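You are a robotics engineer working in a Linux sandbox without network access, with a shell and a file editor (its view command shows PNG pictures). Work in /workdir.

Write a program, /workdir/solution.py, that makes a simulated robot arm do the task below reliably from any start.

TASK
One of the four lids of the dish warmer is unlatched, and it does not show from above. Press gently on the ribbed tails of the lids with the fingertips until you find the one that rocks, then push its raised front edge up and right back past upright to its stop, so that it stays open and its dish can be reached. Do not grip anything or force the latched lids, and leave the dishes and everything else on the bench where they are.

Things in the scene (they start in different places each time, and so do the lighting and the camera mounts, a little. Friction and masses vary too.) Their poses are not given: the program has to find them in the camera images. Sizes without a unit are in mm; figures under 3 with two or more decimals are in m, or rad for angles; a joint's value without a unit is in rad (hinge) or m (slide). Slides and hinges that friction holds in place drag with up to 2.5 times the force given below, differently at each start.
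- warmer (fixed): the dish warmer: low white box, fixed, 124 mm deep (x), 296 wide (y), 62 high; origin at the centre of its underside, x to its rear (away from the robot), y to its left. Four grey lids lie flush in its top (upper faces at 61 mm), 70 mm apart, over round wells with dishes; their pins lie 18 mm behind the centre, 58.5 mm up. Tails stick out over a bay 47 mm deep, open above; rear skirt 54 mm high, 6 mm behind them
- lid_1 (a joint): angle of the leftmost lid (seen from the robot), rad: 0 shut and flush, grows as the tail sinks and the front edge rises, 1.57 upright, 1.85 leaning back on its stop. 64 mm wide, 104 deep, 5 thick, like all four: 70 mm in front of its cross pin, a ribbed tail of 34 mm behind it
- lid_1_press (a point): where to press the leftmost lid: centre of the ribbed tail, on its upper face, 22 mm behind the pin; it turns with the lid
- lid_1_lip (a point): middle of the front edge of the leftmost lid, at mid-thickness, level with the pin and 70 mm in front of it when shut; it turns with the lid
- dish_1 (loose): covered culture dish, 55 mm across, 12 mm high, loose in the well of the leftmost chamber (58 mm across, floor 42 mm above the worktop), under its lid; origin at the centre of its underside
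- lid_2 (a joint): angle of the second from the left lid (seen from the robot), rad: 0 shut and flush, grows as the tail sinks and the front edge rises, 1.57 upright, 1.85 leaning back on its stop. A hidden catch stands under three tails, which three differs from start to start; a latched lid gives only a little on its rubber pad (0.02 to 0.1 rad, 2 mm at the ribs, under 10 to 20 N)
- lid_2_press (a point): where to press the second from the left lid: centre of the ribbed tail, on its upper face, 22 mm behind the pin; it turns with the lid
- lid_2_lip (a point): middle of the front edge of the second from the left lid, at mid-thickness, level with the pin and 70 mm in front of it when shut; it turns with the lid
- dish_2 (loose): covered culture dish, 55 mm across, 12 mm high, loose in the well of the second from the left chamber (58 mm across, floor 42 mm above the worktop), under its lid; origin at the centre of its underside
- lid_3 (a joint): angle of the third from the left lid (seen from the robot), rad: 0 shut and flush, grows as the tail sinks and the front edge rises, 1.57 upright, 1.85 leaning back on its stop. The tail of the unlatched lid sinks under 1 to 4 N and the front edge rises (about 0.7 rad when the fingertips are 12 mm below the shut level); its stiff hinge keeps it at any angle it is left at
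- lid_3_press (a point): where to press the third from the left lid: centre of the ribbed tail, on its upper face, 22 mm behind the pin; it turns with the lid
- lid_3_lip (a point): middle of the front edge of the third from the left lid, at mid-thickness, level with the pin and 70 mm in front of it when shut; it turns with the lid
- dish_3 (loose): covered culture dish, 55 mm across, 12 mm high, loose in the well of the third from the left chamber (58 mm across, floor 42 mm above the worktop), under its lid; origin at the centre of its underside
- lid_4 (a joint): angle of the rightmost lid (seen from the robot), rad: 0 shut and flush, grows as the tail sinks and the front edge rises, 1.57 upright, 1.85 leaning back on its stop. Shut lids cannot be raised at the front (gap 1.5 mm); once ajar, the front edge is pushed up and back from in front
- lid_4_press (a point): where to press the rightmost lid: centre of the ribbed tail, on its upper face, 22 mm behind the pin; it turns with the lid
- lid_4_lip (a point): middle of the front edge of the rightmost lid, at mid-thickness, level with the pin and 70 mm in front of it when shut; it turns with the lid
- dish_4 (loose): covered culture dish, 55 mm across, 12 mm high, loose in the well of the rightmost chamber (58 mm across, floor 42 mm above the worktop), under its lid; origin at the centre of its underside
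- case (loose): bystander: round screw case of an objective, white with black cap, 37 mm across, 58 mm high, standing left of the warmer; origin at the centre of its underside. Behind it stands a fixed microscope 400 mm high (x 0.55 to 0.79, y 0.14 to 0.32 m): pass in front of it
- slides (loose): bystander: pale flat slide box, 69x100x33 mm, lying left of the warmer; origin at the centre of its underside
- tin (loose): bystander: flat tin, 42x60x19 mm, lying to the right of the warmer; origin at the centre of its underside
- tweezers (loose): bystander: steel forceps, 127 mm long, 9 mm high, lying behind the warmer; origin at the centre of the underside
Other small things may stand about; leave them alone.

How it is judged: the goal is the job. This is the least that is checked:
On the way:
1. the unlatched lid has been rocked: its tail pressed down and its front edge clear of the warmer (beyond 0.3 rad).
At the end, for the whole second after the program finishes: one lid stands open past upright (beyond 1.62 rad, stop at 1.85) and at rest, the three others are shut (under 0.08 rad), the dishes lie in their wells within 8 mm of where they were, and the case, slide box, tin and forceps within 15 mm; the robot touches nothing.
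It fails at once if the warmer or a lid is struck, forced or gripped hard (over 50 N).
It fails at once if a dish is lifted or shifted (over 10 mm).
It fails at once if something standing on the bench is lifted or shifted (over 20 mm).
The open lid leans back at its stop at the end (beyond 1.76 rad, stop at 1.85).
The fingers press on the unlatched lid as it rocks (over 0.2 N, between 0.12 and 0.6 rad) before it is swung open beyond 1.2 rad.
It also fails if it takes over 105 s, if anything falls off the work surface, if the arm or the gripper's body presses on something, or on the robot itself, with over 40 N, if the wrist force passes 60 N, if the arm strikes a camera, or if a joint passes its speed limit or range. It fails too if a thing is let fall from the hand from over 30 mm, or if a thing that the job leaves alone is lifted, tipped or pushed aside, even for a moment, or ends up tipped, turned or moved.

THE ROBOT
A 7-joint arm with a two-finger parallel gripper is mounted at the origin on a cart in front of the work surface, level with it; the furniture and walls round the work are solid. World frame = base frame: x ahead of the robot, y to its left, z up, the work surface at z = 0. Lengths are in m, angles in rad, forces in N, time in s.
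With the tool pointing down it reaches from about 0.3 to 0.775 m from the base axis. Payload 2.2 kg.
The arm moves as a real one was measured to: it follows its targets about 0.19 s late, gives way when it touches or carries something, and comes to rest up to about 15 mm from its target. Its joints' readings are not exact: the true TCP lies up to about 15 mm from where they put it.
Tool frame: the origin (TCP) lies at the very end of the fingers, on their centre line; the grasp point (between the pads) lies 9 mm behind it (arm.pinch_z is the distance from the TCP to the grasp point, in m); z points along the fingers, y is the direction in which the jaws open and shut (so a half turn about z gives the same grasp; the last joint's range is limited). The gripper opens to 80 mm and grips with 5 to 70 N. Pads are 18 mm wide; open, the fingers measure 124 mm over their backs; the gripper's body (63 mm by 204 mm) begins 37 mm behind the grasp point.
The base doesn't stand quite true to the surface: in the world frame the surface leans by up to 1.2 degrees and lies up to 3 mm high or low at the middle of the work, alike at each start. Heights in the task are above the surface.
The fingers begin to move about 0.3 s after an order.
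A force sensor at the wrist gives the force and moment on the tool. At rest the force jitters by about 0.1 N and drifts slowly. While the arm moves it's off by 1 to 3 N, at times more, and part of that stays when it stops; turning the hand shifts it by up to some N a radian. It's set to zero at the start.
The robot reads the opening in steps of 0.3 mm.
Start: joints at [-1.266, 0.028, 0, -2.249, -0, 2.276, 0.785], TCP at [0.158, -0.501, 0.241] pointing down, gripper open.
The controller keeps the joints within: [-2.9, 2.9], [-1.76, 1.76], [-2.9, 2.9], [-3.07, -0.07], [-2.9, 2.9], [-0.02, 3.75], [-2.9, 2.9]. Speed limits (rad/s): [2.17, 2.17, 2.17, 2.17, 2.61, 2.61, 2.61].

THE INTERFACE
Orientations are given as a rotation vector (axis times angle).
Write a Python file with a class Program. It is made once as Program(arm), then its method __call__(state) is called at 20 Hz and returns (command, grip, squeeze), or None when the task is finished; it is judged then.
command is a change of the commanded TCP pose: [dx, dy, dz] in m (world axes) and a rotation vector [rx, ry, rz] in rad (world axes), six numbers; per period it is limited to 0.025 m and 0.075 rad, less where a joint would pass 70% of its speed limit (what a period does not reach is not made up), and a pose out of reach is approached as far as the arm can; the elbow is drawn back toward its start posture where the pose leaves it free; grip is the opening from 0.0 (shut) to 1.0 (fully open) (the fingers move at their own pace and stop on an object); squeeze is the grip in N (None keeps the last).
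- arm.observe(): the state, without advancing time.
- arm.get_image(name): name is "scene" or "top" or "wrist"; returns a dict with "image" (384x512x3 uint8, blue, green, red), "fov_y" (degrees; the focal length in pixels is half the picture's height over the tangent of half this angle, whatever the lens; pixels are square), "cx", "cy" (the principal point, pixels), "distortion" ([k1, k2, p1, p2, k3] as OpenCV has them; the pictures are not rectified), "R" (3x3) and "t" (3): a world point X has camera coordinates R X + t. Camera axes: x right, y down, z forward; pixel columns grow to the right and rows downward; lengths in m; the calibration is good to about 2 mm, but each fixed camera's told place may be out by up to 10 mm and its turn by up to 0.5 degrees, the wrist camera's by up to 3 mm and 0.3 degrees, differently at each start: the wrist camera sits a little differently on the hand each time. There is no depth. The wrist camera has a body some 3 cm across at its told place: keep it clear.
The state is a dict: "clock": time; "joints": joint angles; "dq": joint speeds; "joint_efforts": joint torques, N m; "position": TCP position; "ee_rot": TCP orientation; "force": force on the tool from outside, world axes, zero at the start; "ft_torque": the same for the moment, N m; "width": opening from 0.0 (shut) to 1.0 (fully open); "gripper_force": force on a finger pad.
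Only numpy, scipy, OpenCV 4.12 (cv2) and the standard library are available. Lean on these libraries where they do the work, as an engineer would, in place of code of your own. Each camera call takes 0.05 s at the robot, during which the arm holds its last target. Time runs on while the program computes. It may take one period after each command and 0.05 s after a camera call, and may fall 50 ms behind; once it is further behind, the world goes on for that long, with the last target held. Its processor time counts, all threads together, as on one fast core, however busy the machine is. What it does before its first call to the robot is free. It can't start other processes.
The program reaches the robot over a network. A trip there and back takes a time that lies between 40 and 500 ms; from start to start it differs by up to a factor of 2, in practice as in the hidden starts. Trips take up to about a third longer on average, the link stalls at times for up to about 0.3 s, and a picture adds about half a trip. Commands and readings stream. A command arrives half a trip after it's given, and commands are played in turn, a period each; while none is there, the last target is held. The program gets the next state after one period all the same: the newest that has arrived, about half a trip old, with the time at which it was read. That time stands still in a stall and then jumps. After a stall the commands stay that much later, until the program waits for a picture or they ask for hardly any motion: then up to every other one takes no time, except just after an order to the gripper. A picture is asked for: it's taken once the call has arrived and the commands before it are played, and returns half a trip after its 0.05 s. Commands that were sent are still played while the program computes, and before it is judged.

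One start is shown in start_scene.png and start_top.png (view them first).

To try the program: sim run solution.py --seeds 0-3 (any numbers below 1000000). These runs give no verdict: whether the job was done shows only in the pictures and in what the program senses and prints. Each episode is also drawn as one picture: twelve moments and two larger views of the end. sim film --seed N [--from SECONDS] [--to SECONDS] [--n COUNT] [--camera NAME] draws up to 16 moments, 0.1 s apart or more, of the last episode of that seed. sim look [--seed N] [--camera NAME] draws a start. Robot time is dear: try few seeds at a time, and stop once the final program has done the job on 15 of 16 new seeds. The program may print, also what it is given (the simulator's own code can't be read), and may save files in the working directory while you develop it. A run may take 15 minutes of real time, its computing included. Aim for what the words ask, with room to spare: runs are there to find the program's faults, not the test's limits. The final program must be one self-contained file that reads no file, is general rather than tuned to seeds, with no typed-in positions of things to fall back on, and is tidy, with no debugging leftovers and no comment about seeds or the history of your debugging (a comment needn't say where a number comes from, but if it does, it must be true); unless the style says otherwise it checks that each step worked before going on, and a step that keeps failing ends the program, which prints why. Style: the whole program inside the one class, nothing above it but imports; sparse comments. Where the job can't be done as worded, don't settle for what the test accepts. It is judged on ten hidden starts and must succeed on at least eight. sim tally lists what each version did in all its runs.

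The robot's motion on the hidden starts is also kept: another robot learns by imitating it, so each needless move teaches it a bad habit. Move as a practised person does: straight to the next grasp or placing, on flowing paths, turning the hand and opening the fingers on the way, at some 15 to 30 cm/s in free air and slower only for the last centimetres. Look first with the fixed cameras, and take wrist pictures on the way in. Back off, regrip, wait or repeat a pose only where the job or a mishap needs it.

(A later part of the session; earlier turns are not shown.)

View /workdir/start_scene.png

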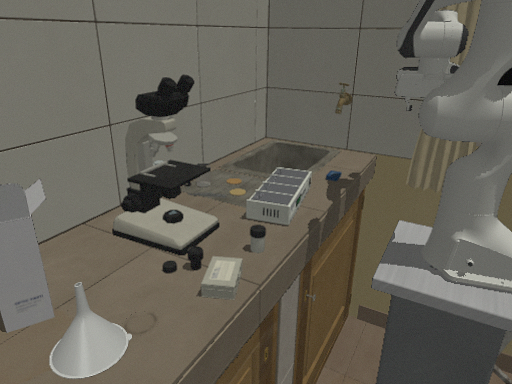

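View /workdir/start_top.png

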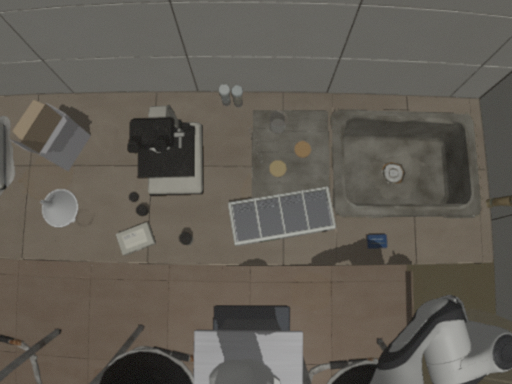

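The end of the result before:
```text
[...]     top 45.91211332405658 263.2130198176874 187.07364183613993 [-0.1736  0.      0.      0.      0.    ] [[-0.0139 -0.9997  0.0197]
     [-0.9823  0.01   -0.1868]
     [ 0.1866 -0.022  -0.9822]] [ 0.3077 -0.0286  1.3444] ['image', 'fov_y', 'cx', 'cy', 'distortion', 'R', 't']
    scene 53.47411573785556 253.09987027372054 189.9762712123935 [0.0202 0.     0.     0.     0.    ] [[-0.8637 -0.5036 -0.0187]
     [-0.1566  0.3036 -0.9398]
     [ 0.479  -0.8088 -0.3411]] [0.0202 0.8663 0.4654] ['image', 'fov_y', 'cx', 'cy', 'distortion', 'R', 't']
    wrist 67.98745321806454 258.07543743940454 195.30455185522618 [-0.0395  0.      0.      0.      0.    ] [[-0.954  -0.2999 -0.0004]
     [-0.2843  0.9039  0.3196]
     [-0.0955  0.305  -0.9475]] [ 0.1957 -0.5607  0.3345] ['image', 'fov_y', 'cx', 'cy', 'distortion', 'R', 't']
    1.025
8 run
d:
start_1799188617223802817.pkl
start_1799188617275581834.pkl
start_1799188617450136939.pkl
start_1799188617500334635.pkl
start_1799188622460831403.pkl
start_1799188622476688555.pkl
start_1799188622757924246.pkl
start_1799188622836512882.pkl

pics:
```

```bash
cd /workdir; cat > v.py <<'E'
import pickle,glob,cv2,numpy as np
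D=[pickle.load(open(f,'rb')) for f in sorted(glob.glob('d/start*'))]
t=[cv2.resize(d['top']['image'][140:290,190:390],None,fx=2.5,fy=2.5,interpolation=cv2.INTER_CUBIC) for d in D]
cv2.imwrite('a.png',np.vstack([np.hstack(t[:4]),np.hstack(t[4:])]))
cv2.imwrite('b.png',np.hstack([cv2.resize(D[0]['wrist']['image'],None,fx=2,fy=2),cv2.resize(D[0]['scene']['image'][130:258,210:350],None,fx=6,fy=6,interpolation=cv2.INTER_CUBIC)]))
E
python3 v.py
```

View /workdir/a.png

View /workdir/b.png

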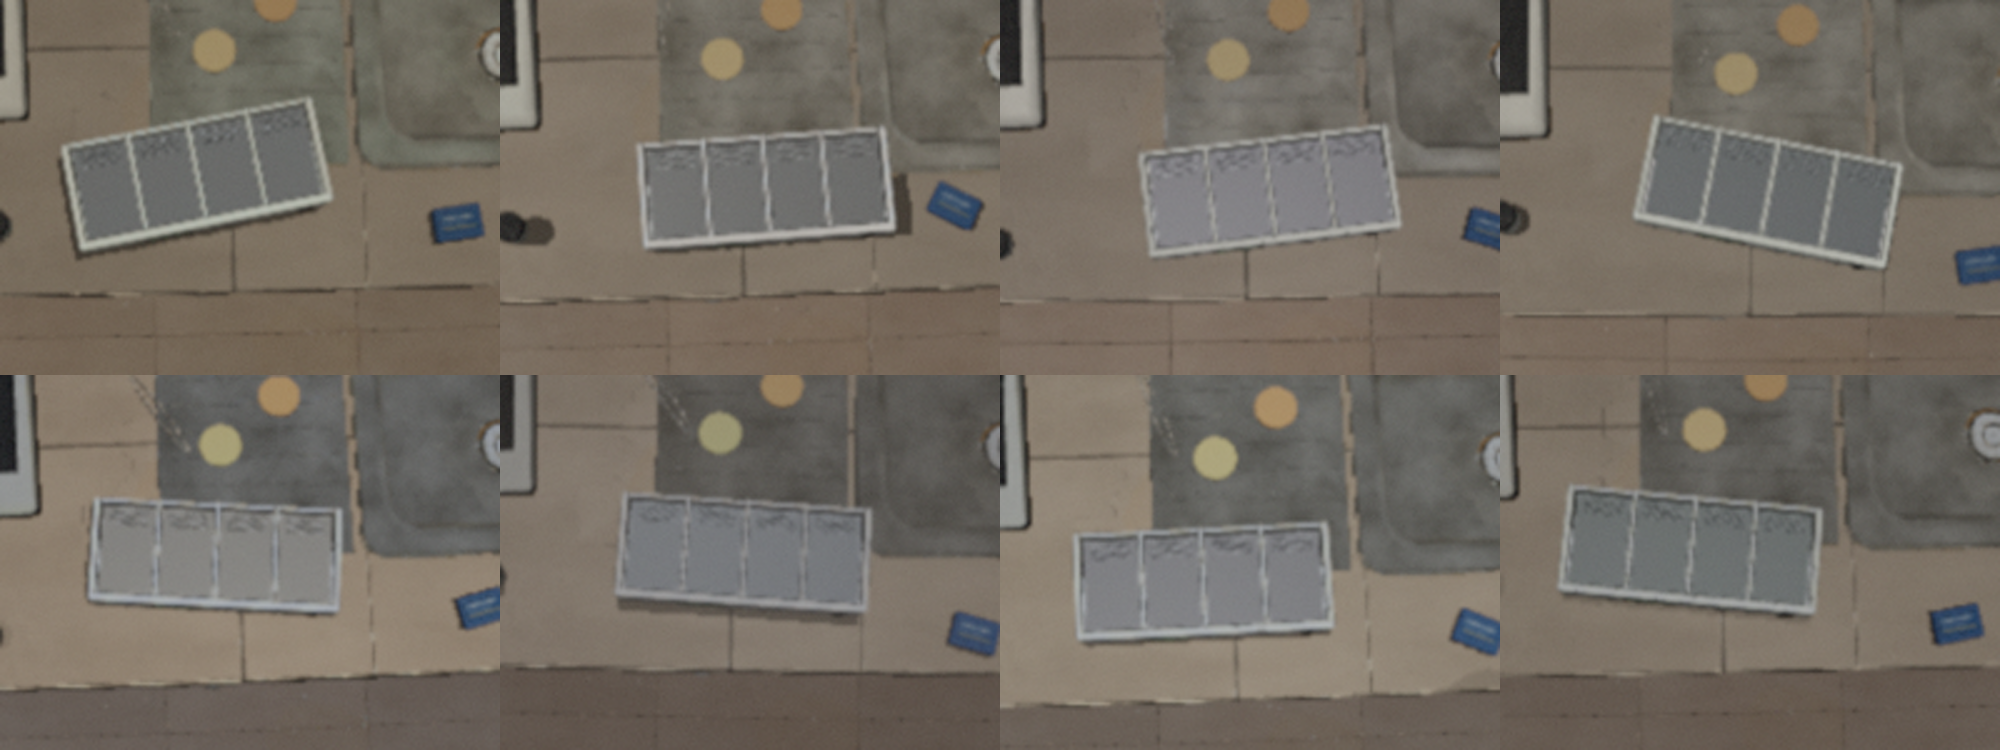

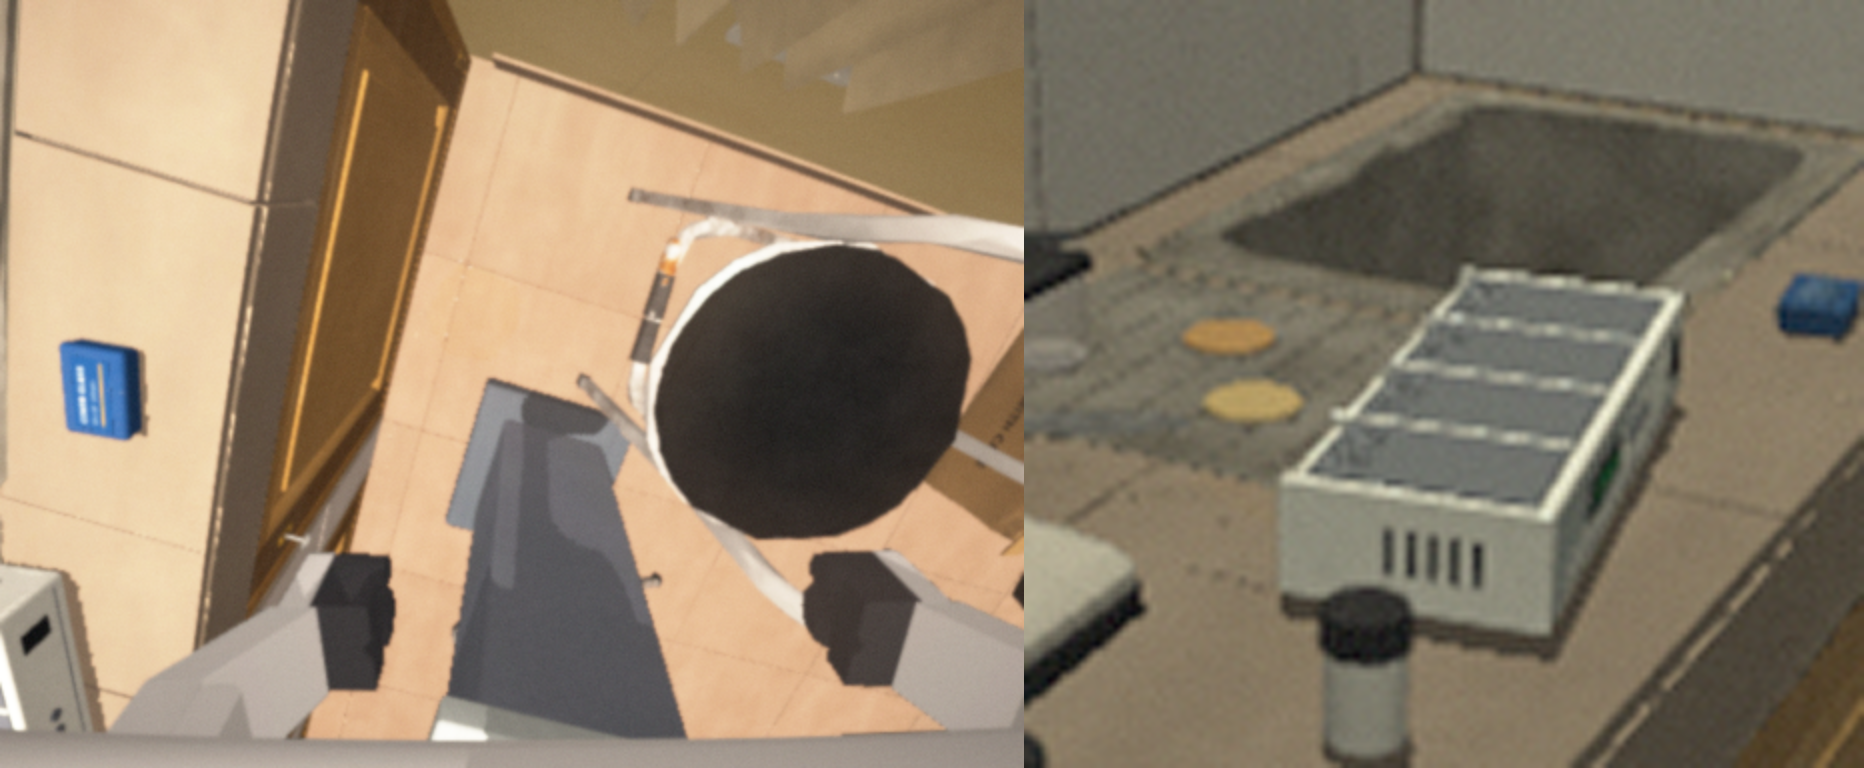

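```bash
cd /workdir; cat > ex1.py <<'E'
import numpy as np, pickle, time, cv2
from scipy.spatial.transform import Rotation as Rot
class Program:
    def __init__(s, arm):
        s.arm=arm; s.g=None; s.log=[]; s.pics=[]
    def project(s,cam,X):
        f=192/np.tan(np.radians(cam['fov_y'])/2)
        P=X@np.array(cam['R']).T+cam['t']; u=P[...,:2]/P[...,2:]
        r2=(u*u).sum(-1,keepdims=True); k=cam['distortion']
        return u*(1+k[0]*r2)*f+[cam['cx'],cam['cy']]
    def find(s,cam):
        c=.003
        xs,ys=np.arange(.25,.85,c),np.arange(-.55,.4,c)
        X=np.stack(np.broadcast_arrays(xs[:,None],ys[None],.061),-1)
        uv=s.project(cam,X).astype(np.float32)
        g=np.log(cam['image'].min(2).astype(np.float32)+10)
        g=cv2.remap(g,uv,None,cv2.INTER_LINEAR)
        g=cv2.GaussianBlur(cv2.morphologyEx(g,cv2.MORPH_TOPHAT,np.ones((7,7))),(0,0),1)
        a,b=np.meshgrid(np.arange(-50,51)*c,np.arange(-58,59)*c,indexing='ij')
        def sc(yaw):
            x=a*np.cos(yaw)+b*np.sin(yaw); y=b*np.cos(yaw)-a*np.sin(yaw)
            d=np.minimum(np.abs(np.abs(x)-.059),np.min([np.abs(np.abs(y)-k) for k in (0,.07,.143)],0))
            d=np.maximum(d,np.maximum(np.abs(x)-.059,np.abs(y)-.143))
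            T=np.exp(-.5*(d/.004)**2).astype(np.float32)
            _,m,_,(j,i)=cv2.minMaxLoc(cv2.matchTemplate(g,T,cv2.TM_CCOEFF_NORMED))
            return m,xs[i+50],ys[j+58],yaw
        b0=max(sc(y) for y in np.radians(np.arange(-33,34,3)))
        return max(sc(b0[3]+y) for y in np.radians(np.arange(-1.5,1.6,.5)))
    def __call__(s, st):
        s.st=st
        if s.g is None:
            s.p=st['position'].copy(); s.r=Rot.from_rotvec(st['ee_rot']); s.g=s.run()
        o=next(s.g,None)
        if o is None:
            pickle.dump((s.log,s.pics,s.w),open(f'd/ex1_{time.time_ns()}.pkl','wb')); return None
        p,r=o; c=np.r_[p-s.p,(r*s.r.inv()).as_rotvec()]; s.p,s.r=p,r
        s.log.append(dict(st,cmd=p,cr=r.as_rotvec()))
        return c,0.,20
    def mv(s,p,r,T,hold=0):
        p0,r0=s.p,s.r; n=int(T*20); w=(r*r0.inv()).as_rotvec()
        for i in range(1,n+1):
            u=i/n; u=u*u*(3-2*u)
            yield p0+(p-p0)*u,Rot.from_rotvec(w*u)*r0
        for i in range(int(hold*20)): yield s.p,s.r
    def pic(s): s.pics.append(dict(s.arm.get_image('wrist'),n=len(s.log),st=s.arm.observe()))
    def run(s):
        m,x,y,yaw=s.w=s.find(s.arm.get_image('top')); print(s.w)
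        W=Rot.from_euler('z',yaw); r=W*Rot.from_euler('x',np.pi)
        P=lambda *a: W.apply(a)+[x,y,0]
        yield from s.mv(P(.03,-.105,.16),r,2.5); s.pic()
        yield from s.mv(s.p,r,1); s.pic()
        for yy in (-.105,-.035,.035,.105):
            yield from s.mv(P(.042,yy,.1),r,.7,1); s.pic()
        yield from s.mv(P(-.02,.035,.09),r,.7,1); s.pic()
        f0=s.st['force'][2]
        for i in range(100):
            yield s.p-[0,0,.0007],r
            if s.st['force'][2]-f0>6: break
        yield from s.mv(s.p,r,1); s.pic()
        yield from s.mv(P(.042,.035,.09),r,.7,1); s.pic()
E
python3 -c "
from ex1 import *
import glob
for f in sorted(glob.glob('d/start*')):
    t=time.process_time();print(Program(None).find(pickle.load(open(f,'rb'))['top']),time.process_time()-t)
"
```

```text
(0.9136190414428711, np.float64(0.4750000000000002), np.float64(-0.0489999999999996), np.float64(0.1832595714594046)) 0.15958191
(0.9194353818893433, np.float64(0.4780000000000002), np.float64(-0.12699999999999967), np.float64(0.0349065850398866)) 0.05843984499999999
(0.7903521060943604, np.float64(0.4690000000000002), np.float64(-0.13599999999999968), np.float64(0.10471975511965978)) 0.03747521900000006
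(0.9125776290893555, np.float64(0.4900000000000002), np.float64(-0.12099999999999966), np.float64(-0.2007128639793479)) 0.03871415
(0.7556365132331848, np.float64(0.4900000000000002), np.float64(-0.07299999999999962), np.float64(-0.09599310885968813)) 0.03801023899999989
(0.7657183408737183, np.float64(0.4840000000000002), np.float64(-0.11799999999999966), np.float64(-0.043633231299858244)) 0.03754384899999996
(0.8088052272796631, np.float64(0.4720000000000002), np.float64(-0.06099999999999961), np.float64(0.008726646259971648)) 0.037590499
(0.8751541972160339, np.float64(0.4900000000000002), np.float64(-0.06399999999999961), np.float64(-0.10471975511965978)) 0.037202449000000026
```

```bash
cd /workdir; ls . d; sim tally; sim run ex1.py --seeds 0-2; ls d pics
```

```text
.:
a.png
b.png
d
ex1.py
grab.py
pics
start_scene.png
start_top.png
v.py

d:
start_1799188617223802817.pkl
start_1799188617275581834.pkl
start_1799188617450136939.pkl
start_1799188617500334635.pkl
start_1799188622460831403.pkl
start_1799188622476688555.pkl
start_1799188622757924246.pkl
start_1799188622836512882.pkl
version 1, grab.py: 8 runs, on seeds 0-7; peak wrist force 0 N, highest fall 0 mm, largest shift of a thing to be left alone 0 mm
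The program as it stands hasn't run.
seed 0: ran (23.04 s)
  peaks (forces smoothed over 0.04 s; joint_speed as a share of its limit): {'wrist_N': 6.03, 'joint_speed': 0.21}
  printed:
    (0.9125776290893555, np.float64(0.4900000000000002), np.float64(-0.12099999999999966), np.float64(-0.2007128639793479))
seed 1: ran (22.6 s)
  peaks (forces smoothed over 0.04 s; joint_speed as a share of its limit): {'wrist_N': 11.84, 'joint_speed': 0.2}
  printed:
    (0.9136190414428711, np.float64(0.4750000000000002), np.float64(-0.0489999999999996), np.float64(0.1832595714594046))
seed 2: ran (21.97 s)
  peaks (forces smoothed over 0.04 s; joint_speed as a share of its limit): {'wrist_N': 6.95, 'joint_speed': 0.16}
  printed:
    (0.9194353818893433, np.float64(0.4780000000000002), np.float64(-0.12699999999999967), np.float64(0.0349065850398866))
seed 0 drawn, picture: /workdir/pics/film_11_0.png
seed 1 drawn, picture: /workdir/pics/film_11_1.png
seed 2 drawn, picture: /workdir/pics/film_11_2.png
3 run
d:
ex1_1799214386523766624.pkl
ex1_1799214386914897764.pkl
ex1_1799214386938705471.pkl
start_1799188617223802817.pkl
start_1799188617275581834.pkl
start_1799188617450136939.pkl
start_1799188617500334635.pkl
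start_1799188622460831403.pkl
start_1799188622476688555.pkl
start_1799188622757924246.pkl
start_1799188622836512882.pkl

pics:
film_11_0.png
film_11_1.png
film_11_2.png
```

```bash
cd /workdir; cat > v.py <<'E'
import pickle,glob,cv2,numpy as np
D=[pickle.load(open(f,'rb')) for f in sorted(glob.glob('d/ex1*'))]
cv2.imwrite('a.png',np.vstack([np.hstack([d[1][i]['image'] for i in (0,2,5,7)]) for d in D]))
np.set_printoptions(precision=1,suppress=True,linewidth=150)
for L,P,w in D:
    print(w,[p['n'] for p in P])
    for p in P: print(p['n'],(p['st']['position']-L[p['n']-1]['cmd'])*1e3,p['st']['force'])
L=D[0][0]
for i in list(range(0,110,4))+list(range(230,len(L),2)): l=L[i];print(i,round(l['clock'],2),l['cmd']*1e3,(l['position']-l['cmd'])*1e3,round(l['position'][2]*1e3,1),l['force'])
E
python3 v.py; python3 -c "import matplotlib"
```

View /workdir/a.png

```text
(0.9136190414428711, np.float64(0.4750000000000002), np.float64(-0.0489999999999996), np.float64(0.1832595714594046)) [50, 70, 104, 138, 172, 206, 240, 321, 355]
50 [-4.9  4.4  2.9] [ 0.4  1.7 -0. ]
70 [-3.2 -0.2  0.5] [ 0.   1.3 -0. ]
104 [-3.6 -0.4  1. ] [0.2 1.3 0.1]
138 [ 4.3 -2.3 -3.6] [0.3 1.  0.2]
172 [ 4.6 -2.3 -3.6] [0.6 1.4 0. ]
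206 [ 4.9 -2.1 -3.8] [0.5 1.3 0.3]
240 [ 4.3 -3.  -3.8] [ 0.2  1.6 -0.2]
321 [-0.8 -2.3 13.4] [-4.   1.4  9.9]
355 [-0.7 -4.4  1.1] [0.5 1.1 0.2]
(0.9194353818893433, np.float64(0.4780000000000002), np.float64(-0.12699999999999967), np.float64(0.0349065850398866)) [50, 70, 104, 138, 172, 206, 240, 314, 348]
50 [-4.3  5.5  2.9] [-0.   0.2  0.1]
70 [-3.6  0.9  0.9] [0.1 0.1 0.4]
104 [-3.6  0.7  1.1] [0.  0.1 0.1]
138 [ 3.9 -2.6 -3.4] [ 0.1  0.1 -0. ]
172 [ 4.2 -2.6 -3.5] [-0.1  0.1 -0.1]
206 [ 4.5 -2.6 -3.7] [ 0.2 -0.1 -0.2]
240 [ 3.8 -3.6 -3.7] [ 0.2  0.5 -0.3]
314 [-1.3 -2.1  8.7] [-3.5  0.9  5.7]
348 [-1.5 -3.8  1.3] [-0.   0.3 -0.2]
(0.9125776290893555, np.float64(0.4900000000000002), np.float64(-0.12099999999999966), np.float64(-0.2007128639793479)) [50, 70, 104, 138, 172, 206, 240, 315, 349]
50 [-3.8  5.7  2.7] [-1.1 -0.2  0. ]
70 [-4.   1.3  1.2] [-1.4 -0.4 -0. ]
104 [-3.6  1.   1.1] [-1.4 -0.1 -0. ]
138 [ 3.1 -2.4 -2.6] [-1.5 -0.5  0.1]
172 [ 4.2 -2.6 -3.7] [-1.2 -0.3  0. ]
206 [-1.5 -2.2 -3.5] [-1.2 -0.2 -0. ]
240 [ 3.8 -3.  -3.5] [-1.4 -0.5 -0.1]
315 [-1.2 -1.5  9.6] [-3.8  0.3  5.1]
349 [-1.1 -0.7  1.2] [-1.5 -0.3  0. ]
0 0.0 [ 158.1 -500.7  241.9] [-0.4 -0.4  0.1] 242.0 [0. 0. 0.]
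4 0.45 [ 167.9 -491.2  239.7] [-10.2  -9.9   2.3] 242.0 [-0.   0.   0.3]
8 0.65 [ 189.  -470.8  235. ] [-31.1 -30.2   7. ] 242.0 [-0.2  0.  -0.1]
12 0.85 [ 219.1 -441.7  228.2] [-53.6 -55.4  12.2] 240.5 [-0.8 -0.6  0.4]
16 1.05 [ 255.8 -406.1  220. ] [-69.5 -74.7  13.8] 233.8 [-0.7 -0.6  0.6]
20 1.25 [ 297.1 -366.1  210.8] [-80.  -87.8  15.9] 226.7 [ 0.1 -0.2  0.2]
24 1.45 [ 340.7 -324.   201. ] [-86.7 -94.7  18. ] 219.0 [ 1.1  0.7 -0.4]
28 1.65 [ 384.2 -281.8  191.2] [-89.6 -96.1  19.3] 210.5 [-0.3  1.4 -0.2]
32 1.85 [ 425.5 -241.8  182. ] [-88.9 -92.   20.7] 202.7 [0.9 1.  1.5]
36 2.05 [ 462.3 -206.2  173.7] [-85.1 -82.1  23.8] 197.5 [0.6 1.  0.6]
40 2.25 [ 492.3 -177.1  167. ] [-78.5 -66.6  21.5] 188.6 [ 1.5  1.6 -0.6]
44 2.45 [ 513.4 -156.7  162.3] [-64.8 -50.3  18.7] 181.0 [0.5 0.6 0.1]
48 2.65 [ 523.2 -147.2  160.1] [-43.9 -30.4  14.1] 174.2 [0.8 1.7 0.6]
52 3.2 [ 523.6 -146.8  160. ] [-3.4  4.6  2.1] 162.1 [ 0.7  1.6 -0.2]
56 3.4 [ 523.6 -146.8  160. ] [-3.2  2.7  1.9] 161.9 [0.2 1.3 0.3]
60 3.6 [ 523.6 -146.8  160. ] [-3.3  1.7  1.7] 161.7 [ 0.4  1.4 -0.3]
64 3.8 [ 523.6 -146.8  160. ] [-3.3  1.4  1.3] 161.3 [ 0.5  1.5 -0.2]
68 4.0 [ 523.6 -146.8  160. ] [-3.2  1.   1. ] 161.0 [ 0.3  1.7 -0.1]
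72 4.56 [ 525.  -146.5  152.9] [-4.5 -0.4  7.5] 160.5 [ 0.1  1.6 -0.2]
76 4.76 [ 529.5 -145.7  130. ] [-9.  -1.2 30.5] 160.5 [ 0.3  1.3 -0.2]
80 4.96 [ 534.  -144.8  107.1] [-13.7  -2.2  51.1] 158.2 [-0.3  0.9  0.5]
84 5.16 [ 535.4 -144.6  100. ] [-12.6  -0.7  42.4] 142.4 [0.2 0.8 0.7]
88 5.36 [ 535.4 -144.6  100. ] [-9.5  1.4 17. ] 117.0 [ 0.3  0.8 -0.3]
92 5.56 [ 535.4 -144.6  100. ] [-6.5  1.7  1.6] 101.6 [ 0.9  1.2 -0.4]
96 5.76 [ 535.4 -144.6  100. ] [-4.2  0.8  0.9] 100.9 [0.1 1.4 0. ]
100 5.96 [ 535.4 -144.6  100. ] [-3.4  0.3  1.4] 101.4 [0.1 1.3 0.1]
104 6.16 [ 535.2 -143.6  100. ] [-3.3 -1.   1.2] 101.2 [ 0.3  1.2 -0. ]
108 6.71 [ 531.7 -124.5  100. ] [  0.2 -20.3   1. ] 101.0 [-0.   1.5  0.1]
230 13.88 [449.  -18.2  90. ] [ 4.3 -3.  -4.8] 85.2 [ 0.5  1.4 -0.1]
232 13.97 [449.  -18.2  90. ] [ 4.2 -3.  -4. ] 86.0 [ 0.6  1.2 -0. ]
234 14.07 [449.  -18.2  90. ] [ 4.3 -3.  -3.8] 86.2 [ 0.4  1.7 -0. ]
236 14.18 [449.  -18.2  90. ] [ 4.3 -3.  -3.8] 86.2 [ 0.4  1.4 -0.1]
238 14.28 [449.  -18.2  90. ] [ 4.3 -3.  -3.8] 86.2 [ 0.4  1.6 -0.3]
240 14.38 [449.  -18.2  89.3] [ 4.3 -3.  -3.1] 86.2 [ 0.3  1.5 -0. ]
242 14.83 [449.  -18.2  87.9] [ 4.3 -3.  -1.7] 86.2 [ 0.4  1.4 -0.2]
244 14.93 [449.  -18.2  86.5] [ 4.3 -3.  -0.3] 86.2 [ 0.2  1.6 -0.1]
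246 15.03 [449.  -18.2  85.1] [ 4.3 -3.   1.1] 86.2 [ 0.3  1.4 -0. ]
248 15.13 [449.  -18.2  83.7] [ 4.2 -3.   2.4] 86.1 [0.4 1.4 0. ]
250 15.23 [449.  -18.2  82.3] [ 3.9 -3.   3.6] 85.9 [ 0.2  1.4 -0. ]
252 15.33 [449.  -18.2  80.9] [ 3.5 -2.9  4.6] 85.5 [ 0.3  1.3 -0.3]
254 15.43 [449.  -18.2  79.5] [ 3.  -2.9  5.7] 85.2 [0.4 1.2 0.2]
256 15.53 [449.  -18.2  78.1] [ 2.6 -2.9  6.7] 84.8 [ 0.4  1.3 -0.3]
258 15.63 [449.  -18.2  76.7] [ 2.2 -2.8  7.8] 84.5 [ 0.3  1.1 -0.3]
260 15.73 [449.  -18.2  75.3] [ 1.8 -2.8  8.7] 84.0 [ 0.4  1.4 -0.2]
262 15.83 [449.  -18.2  73.9] [ 1.6 -2.8  9.3] 83.2 [ 0.3  1.3 -0.1]
264 15.93 [449.  -18.2  72.5] [ 1.4 -2.7  9.6] 82.1 [0.  1.4 0.1]
266 16.03 [449.  -18.2  71.1] [ 1.3 -2.7  9.6] 80.7 [-0.3  1.1  0. ]
268 16.13 [449.  -18.2  69.7] [ 1.2 -2.7  9.5] 79.2 [-0.1  1.1 -0. ]
270 16.23 [449.  -18.2  68.3] [ 1.  -2.7  9.4] 77.7 [0.1 1.3 0.1]
272 16.33 [449.  -18.2  66.9] [ 0.9 -2.6  9.3] 76.2 [0.3 1.3 0.2]
274 16.43 [449.  -18.2  65.5] [ 0.7 -2.6  9.3] 74.8 [0.3 1.2 0.2]
276 16.53 [449.  -18.2  64.1] [ 0.6 -2.6  9.3] 73.4 [ 0.2  1.5 -0. ]
278 16.63 [449.  -18.2  62.7] [ 0.4 -2.5  9.3] 72.0 [ 0.4  1.4 -0. ]
280 16.73 [449.  -18.2  61.3] [ 0.3 -2.5  9.3] 70.6 [0.3 1.3 0.3]
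282 16.83 [449.  -18.2  59.9] [ 0.1 -2.5  9.3] 69.2 [ 0.2  1.3 -0.2]
284 16.93 [449.  -18.2  58.5] [-0.  -2.5  9.3] 67.8 [0.4 1.3 0.1]
286 17.03 [449.  -18.2  57.1] [-0.2 -2.4  9.3] 66.4 [0.4 1.  0.3]
288 17.13 [449.  -18.2  55.7] [-0.4 -2.4  9.3] 65.0 [0.  1.4 0.3]
290 17.23 [449.  -18.2  54.3] [-0.6 -2.4  9.3] 63.6 [0.4 1.3 0.2]
292 17.33 [449.  -18.2  52.9] [-0.7 -2.3  9.4] 62.3 [ 0.1  1.2 -0.3]
294 17.43 [449.  -18.2  51.5] [-0.8 -2.3  9.5] 61.0 [-1.8  1.4  5.1]
296 17.53 [449.  -18.2  50.1] [-0.8 -2.3 10.9] 61.0 [-2.1  1.3  5.5]
298 17.63 [449.  -18.2  48.7] [-0.8 -2.3 12.3] 61.0 [-2.3  1.4  5.3]
300 17.73 [449.  -18.2  47.3] [-0.8 -2.3 13.6] 60.9 [-2.4  1.3  5.5]
302 17.83 [449.  -18.2  47.3] [-0.8 -2.3 13.6] 60.9 [-3.   1.5  6.5]
304 17.93 [449.  -18.2  47.3] [-0.8 -2.3 13.5] 60.8 [-3.4  1.7  7.7]
306 18.03 [449.  -18.2  47.3] [-0.8 -2.3 13.5] 60.8 [-3.8  1.4  8.9]
308 18.13 [449.  -18.2  47.3] [-0.8 -2.3 13.4] 60.7 [-4.2  1.6  9.6]
310 18.23 [449.  -18.2  47.3] [-0.8 -2.3 13.4] 60.7 [-4.2  1.4  9.8]
312 18.33 [449.  -18.2  47.3] [-0.8 -2.3 13.4] 60.7 [-4.1  1.4  9.6]
314 18.43 [449.  -18.2  47.3] [-0.8 -2.3 13.4] 60.7 [-4.3  1.3  9.6]
316 18.53 [449.  -18.2  47.3] [-0.9 -2.3 13.4] 60.7 [-4.1  1.5  9.9]
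318 18.63 [449.  -18.2  47.3] [-0.8 -2.3 13.4] 60.7 [-4.1  1.6  9.8]
320 18.73 [449.  -18.2  47.3] [-0.8 -2.3 13.4] 60.7 [-4.   1.2  9.8]
322 19.19 [452.3 -17.6  49.7] [-4.2 -2.9 11. ] 60.7 [-4.1  1.5  9.8]
324 19.29 [461.  -16.   55.8] [-12.9  -4.5   4.9] 60.7 [-4.1  1.5  9.7]
326 19.39 [473.  -13.8  64.1] [-24.8  -6.7  -3.4] 60.7 [-4.1  1.4  9.7]
328 19.49 [485.9 -11.4  73.2] [-37.8  -9.1 -12.5] 60.7 [-4.   1.4  9.9]
330 19.59 [497.8  -9.2  81.5] [-49.5 -11.3 -20.7] 60.8 [-6.9  1.1  8.9]
332 19.69 [506.5  -7.6  87.6] [-56.7 -12.8 -26.1] 61.5 [-2.   0.5 -0.2]
334 19.79 [509.9  -6.9  90. ] [-48.7 -12.3 -24.1] 65.9 [ 0.4  0.4 -0.4]
336 19.89 [509.9  -6.9  90. ] [-34.  -10.2 -17.1] 72.9 [ 0.4  1.8 -0.1]
338 19.99 [509.9  -6.9  90. ] [-20.1  -7.9  -8.9] 81.1 [0.3 1.  0. ]
340 20.09 [509.9  -6.9  90. ] [-9.  -6.  -1.5] 88.5 [0.8 1.7 0. ]
342 20.19 [509.9  -6.9  90. ] [-2.2 -4.8  2.9] 92.9 [0.7 1.6 0.8]
344 20.29 [509.9  -6.9  90. ] [ 0.2 -4.4  3.8] 93.8 [0.6 1.4 0. ]
346 20.39 [509.9  -6.9  90. ] [ 0.  -4.4  2.8] 92.8 [0.4 1.3 0.1]
348 20.49 [509.9  -6.9  90. ] [-0.5 -4.4  1.7] 91.7 [ 0.4  1.2 -0.1]
350 20.59 [509.9  -6.9  90. ] [-0.7 -4.4  1.2] 91.2 [0.4 0.9 0.1]
352 20.69 [509.9  -6.9  90. ] [-0.8 -4.4  1.1] 91.1 [0.4 0.9 0. ]
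354 20.79 [509.9  -6.9  90. ] [-0.8 -4.4  1.1] 91.1 [0.4 1.2 0.3]
Traceback (most recent call last):
  File "<string>", line 1, in <module>
    import matplotlib
ModuleNotFoundError: No module named 'matplotlib'
```

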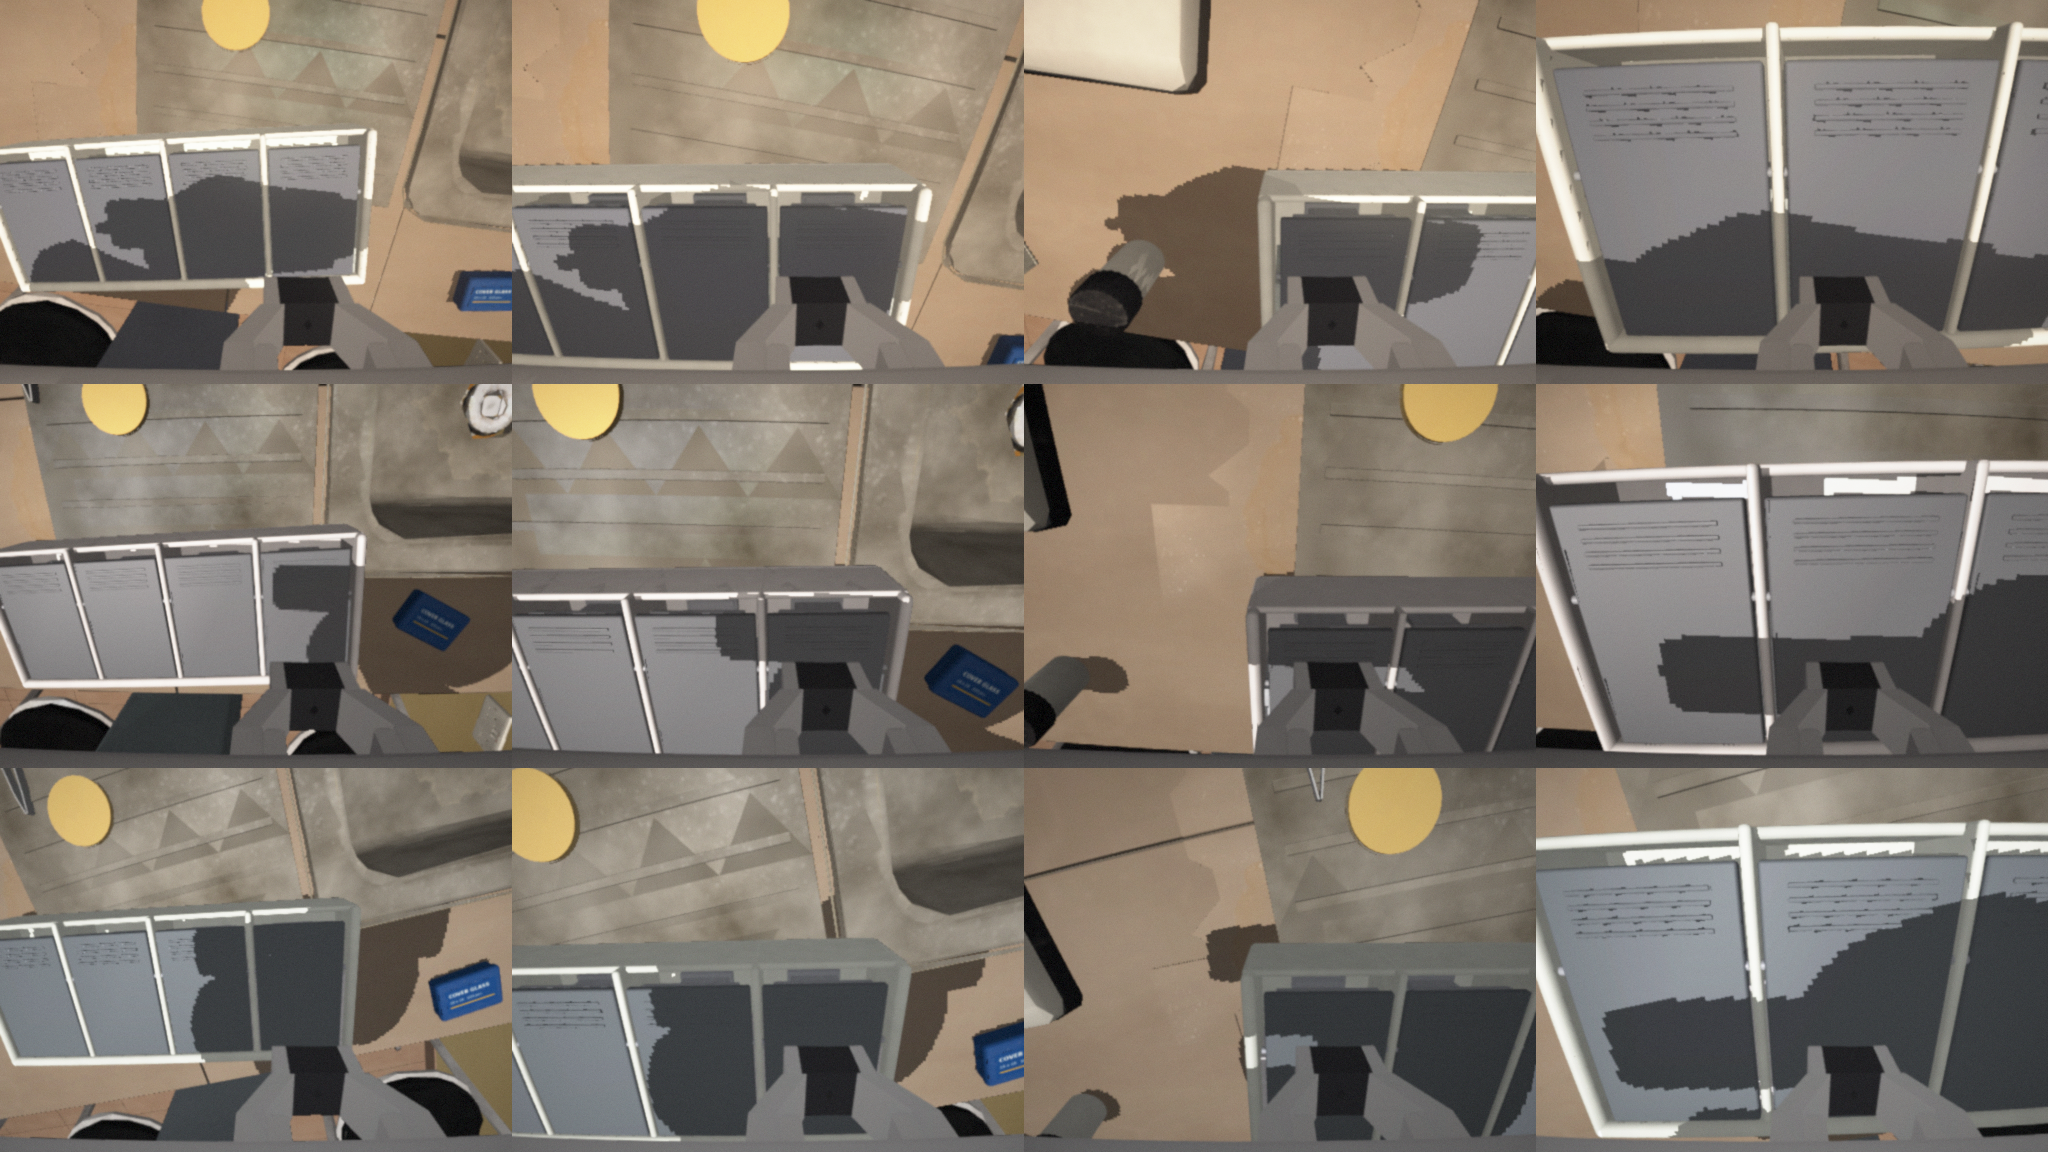

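```bash
cd /workdir; cat > v.py <<'E'
import pickle,glob,cv2,numpy as np
D=[pickle.load(open(f,'rb')) for f in sorted(glob.glob('d/ex1*'))]
rows=[]
for d in D:
    im=d[1][0]['image'][110:360,70:400]
    f=cv2.GaussianBlur(im.astype(np.float32),(0,0),.7)+3
    c=np.log(f[...,0]/f[...,2]); c=np.clip(128+(c-np.median(c[50:150,:250]))*400,0,255).astype(np.uint8)
    g=(255*(im/255)**.6).astype(np.uint8)
    rows.append(cv2.resize(np.hstack([g,cv2.cvtColor(c,cv2.COLOR_GRAY2BGR)]),None,fx=2.6,fy=2.6,interpolation=cv2.INTER_CUBIC))
cv2.imwrite('a.png',np.vstack(rows))
E
python3 v.py
```

View /workdir/a.png

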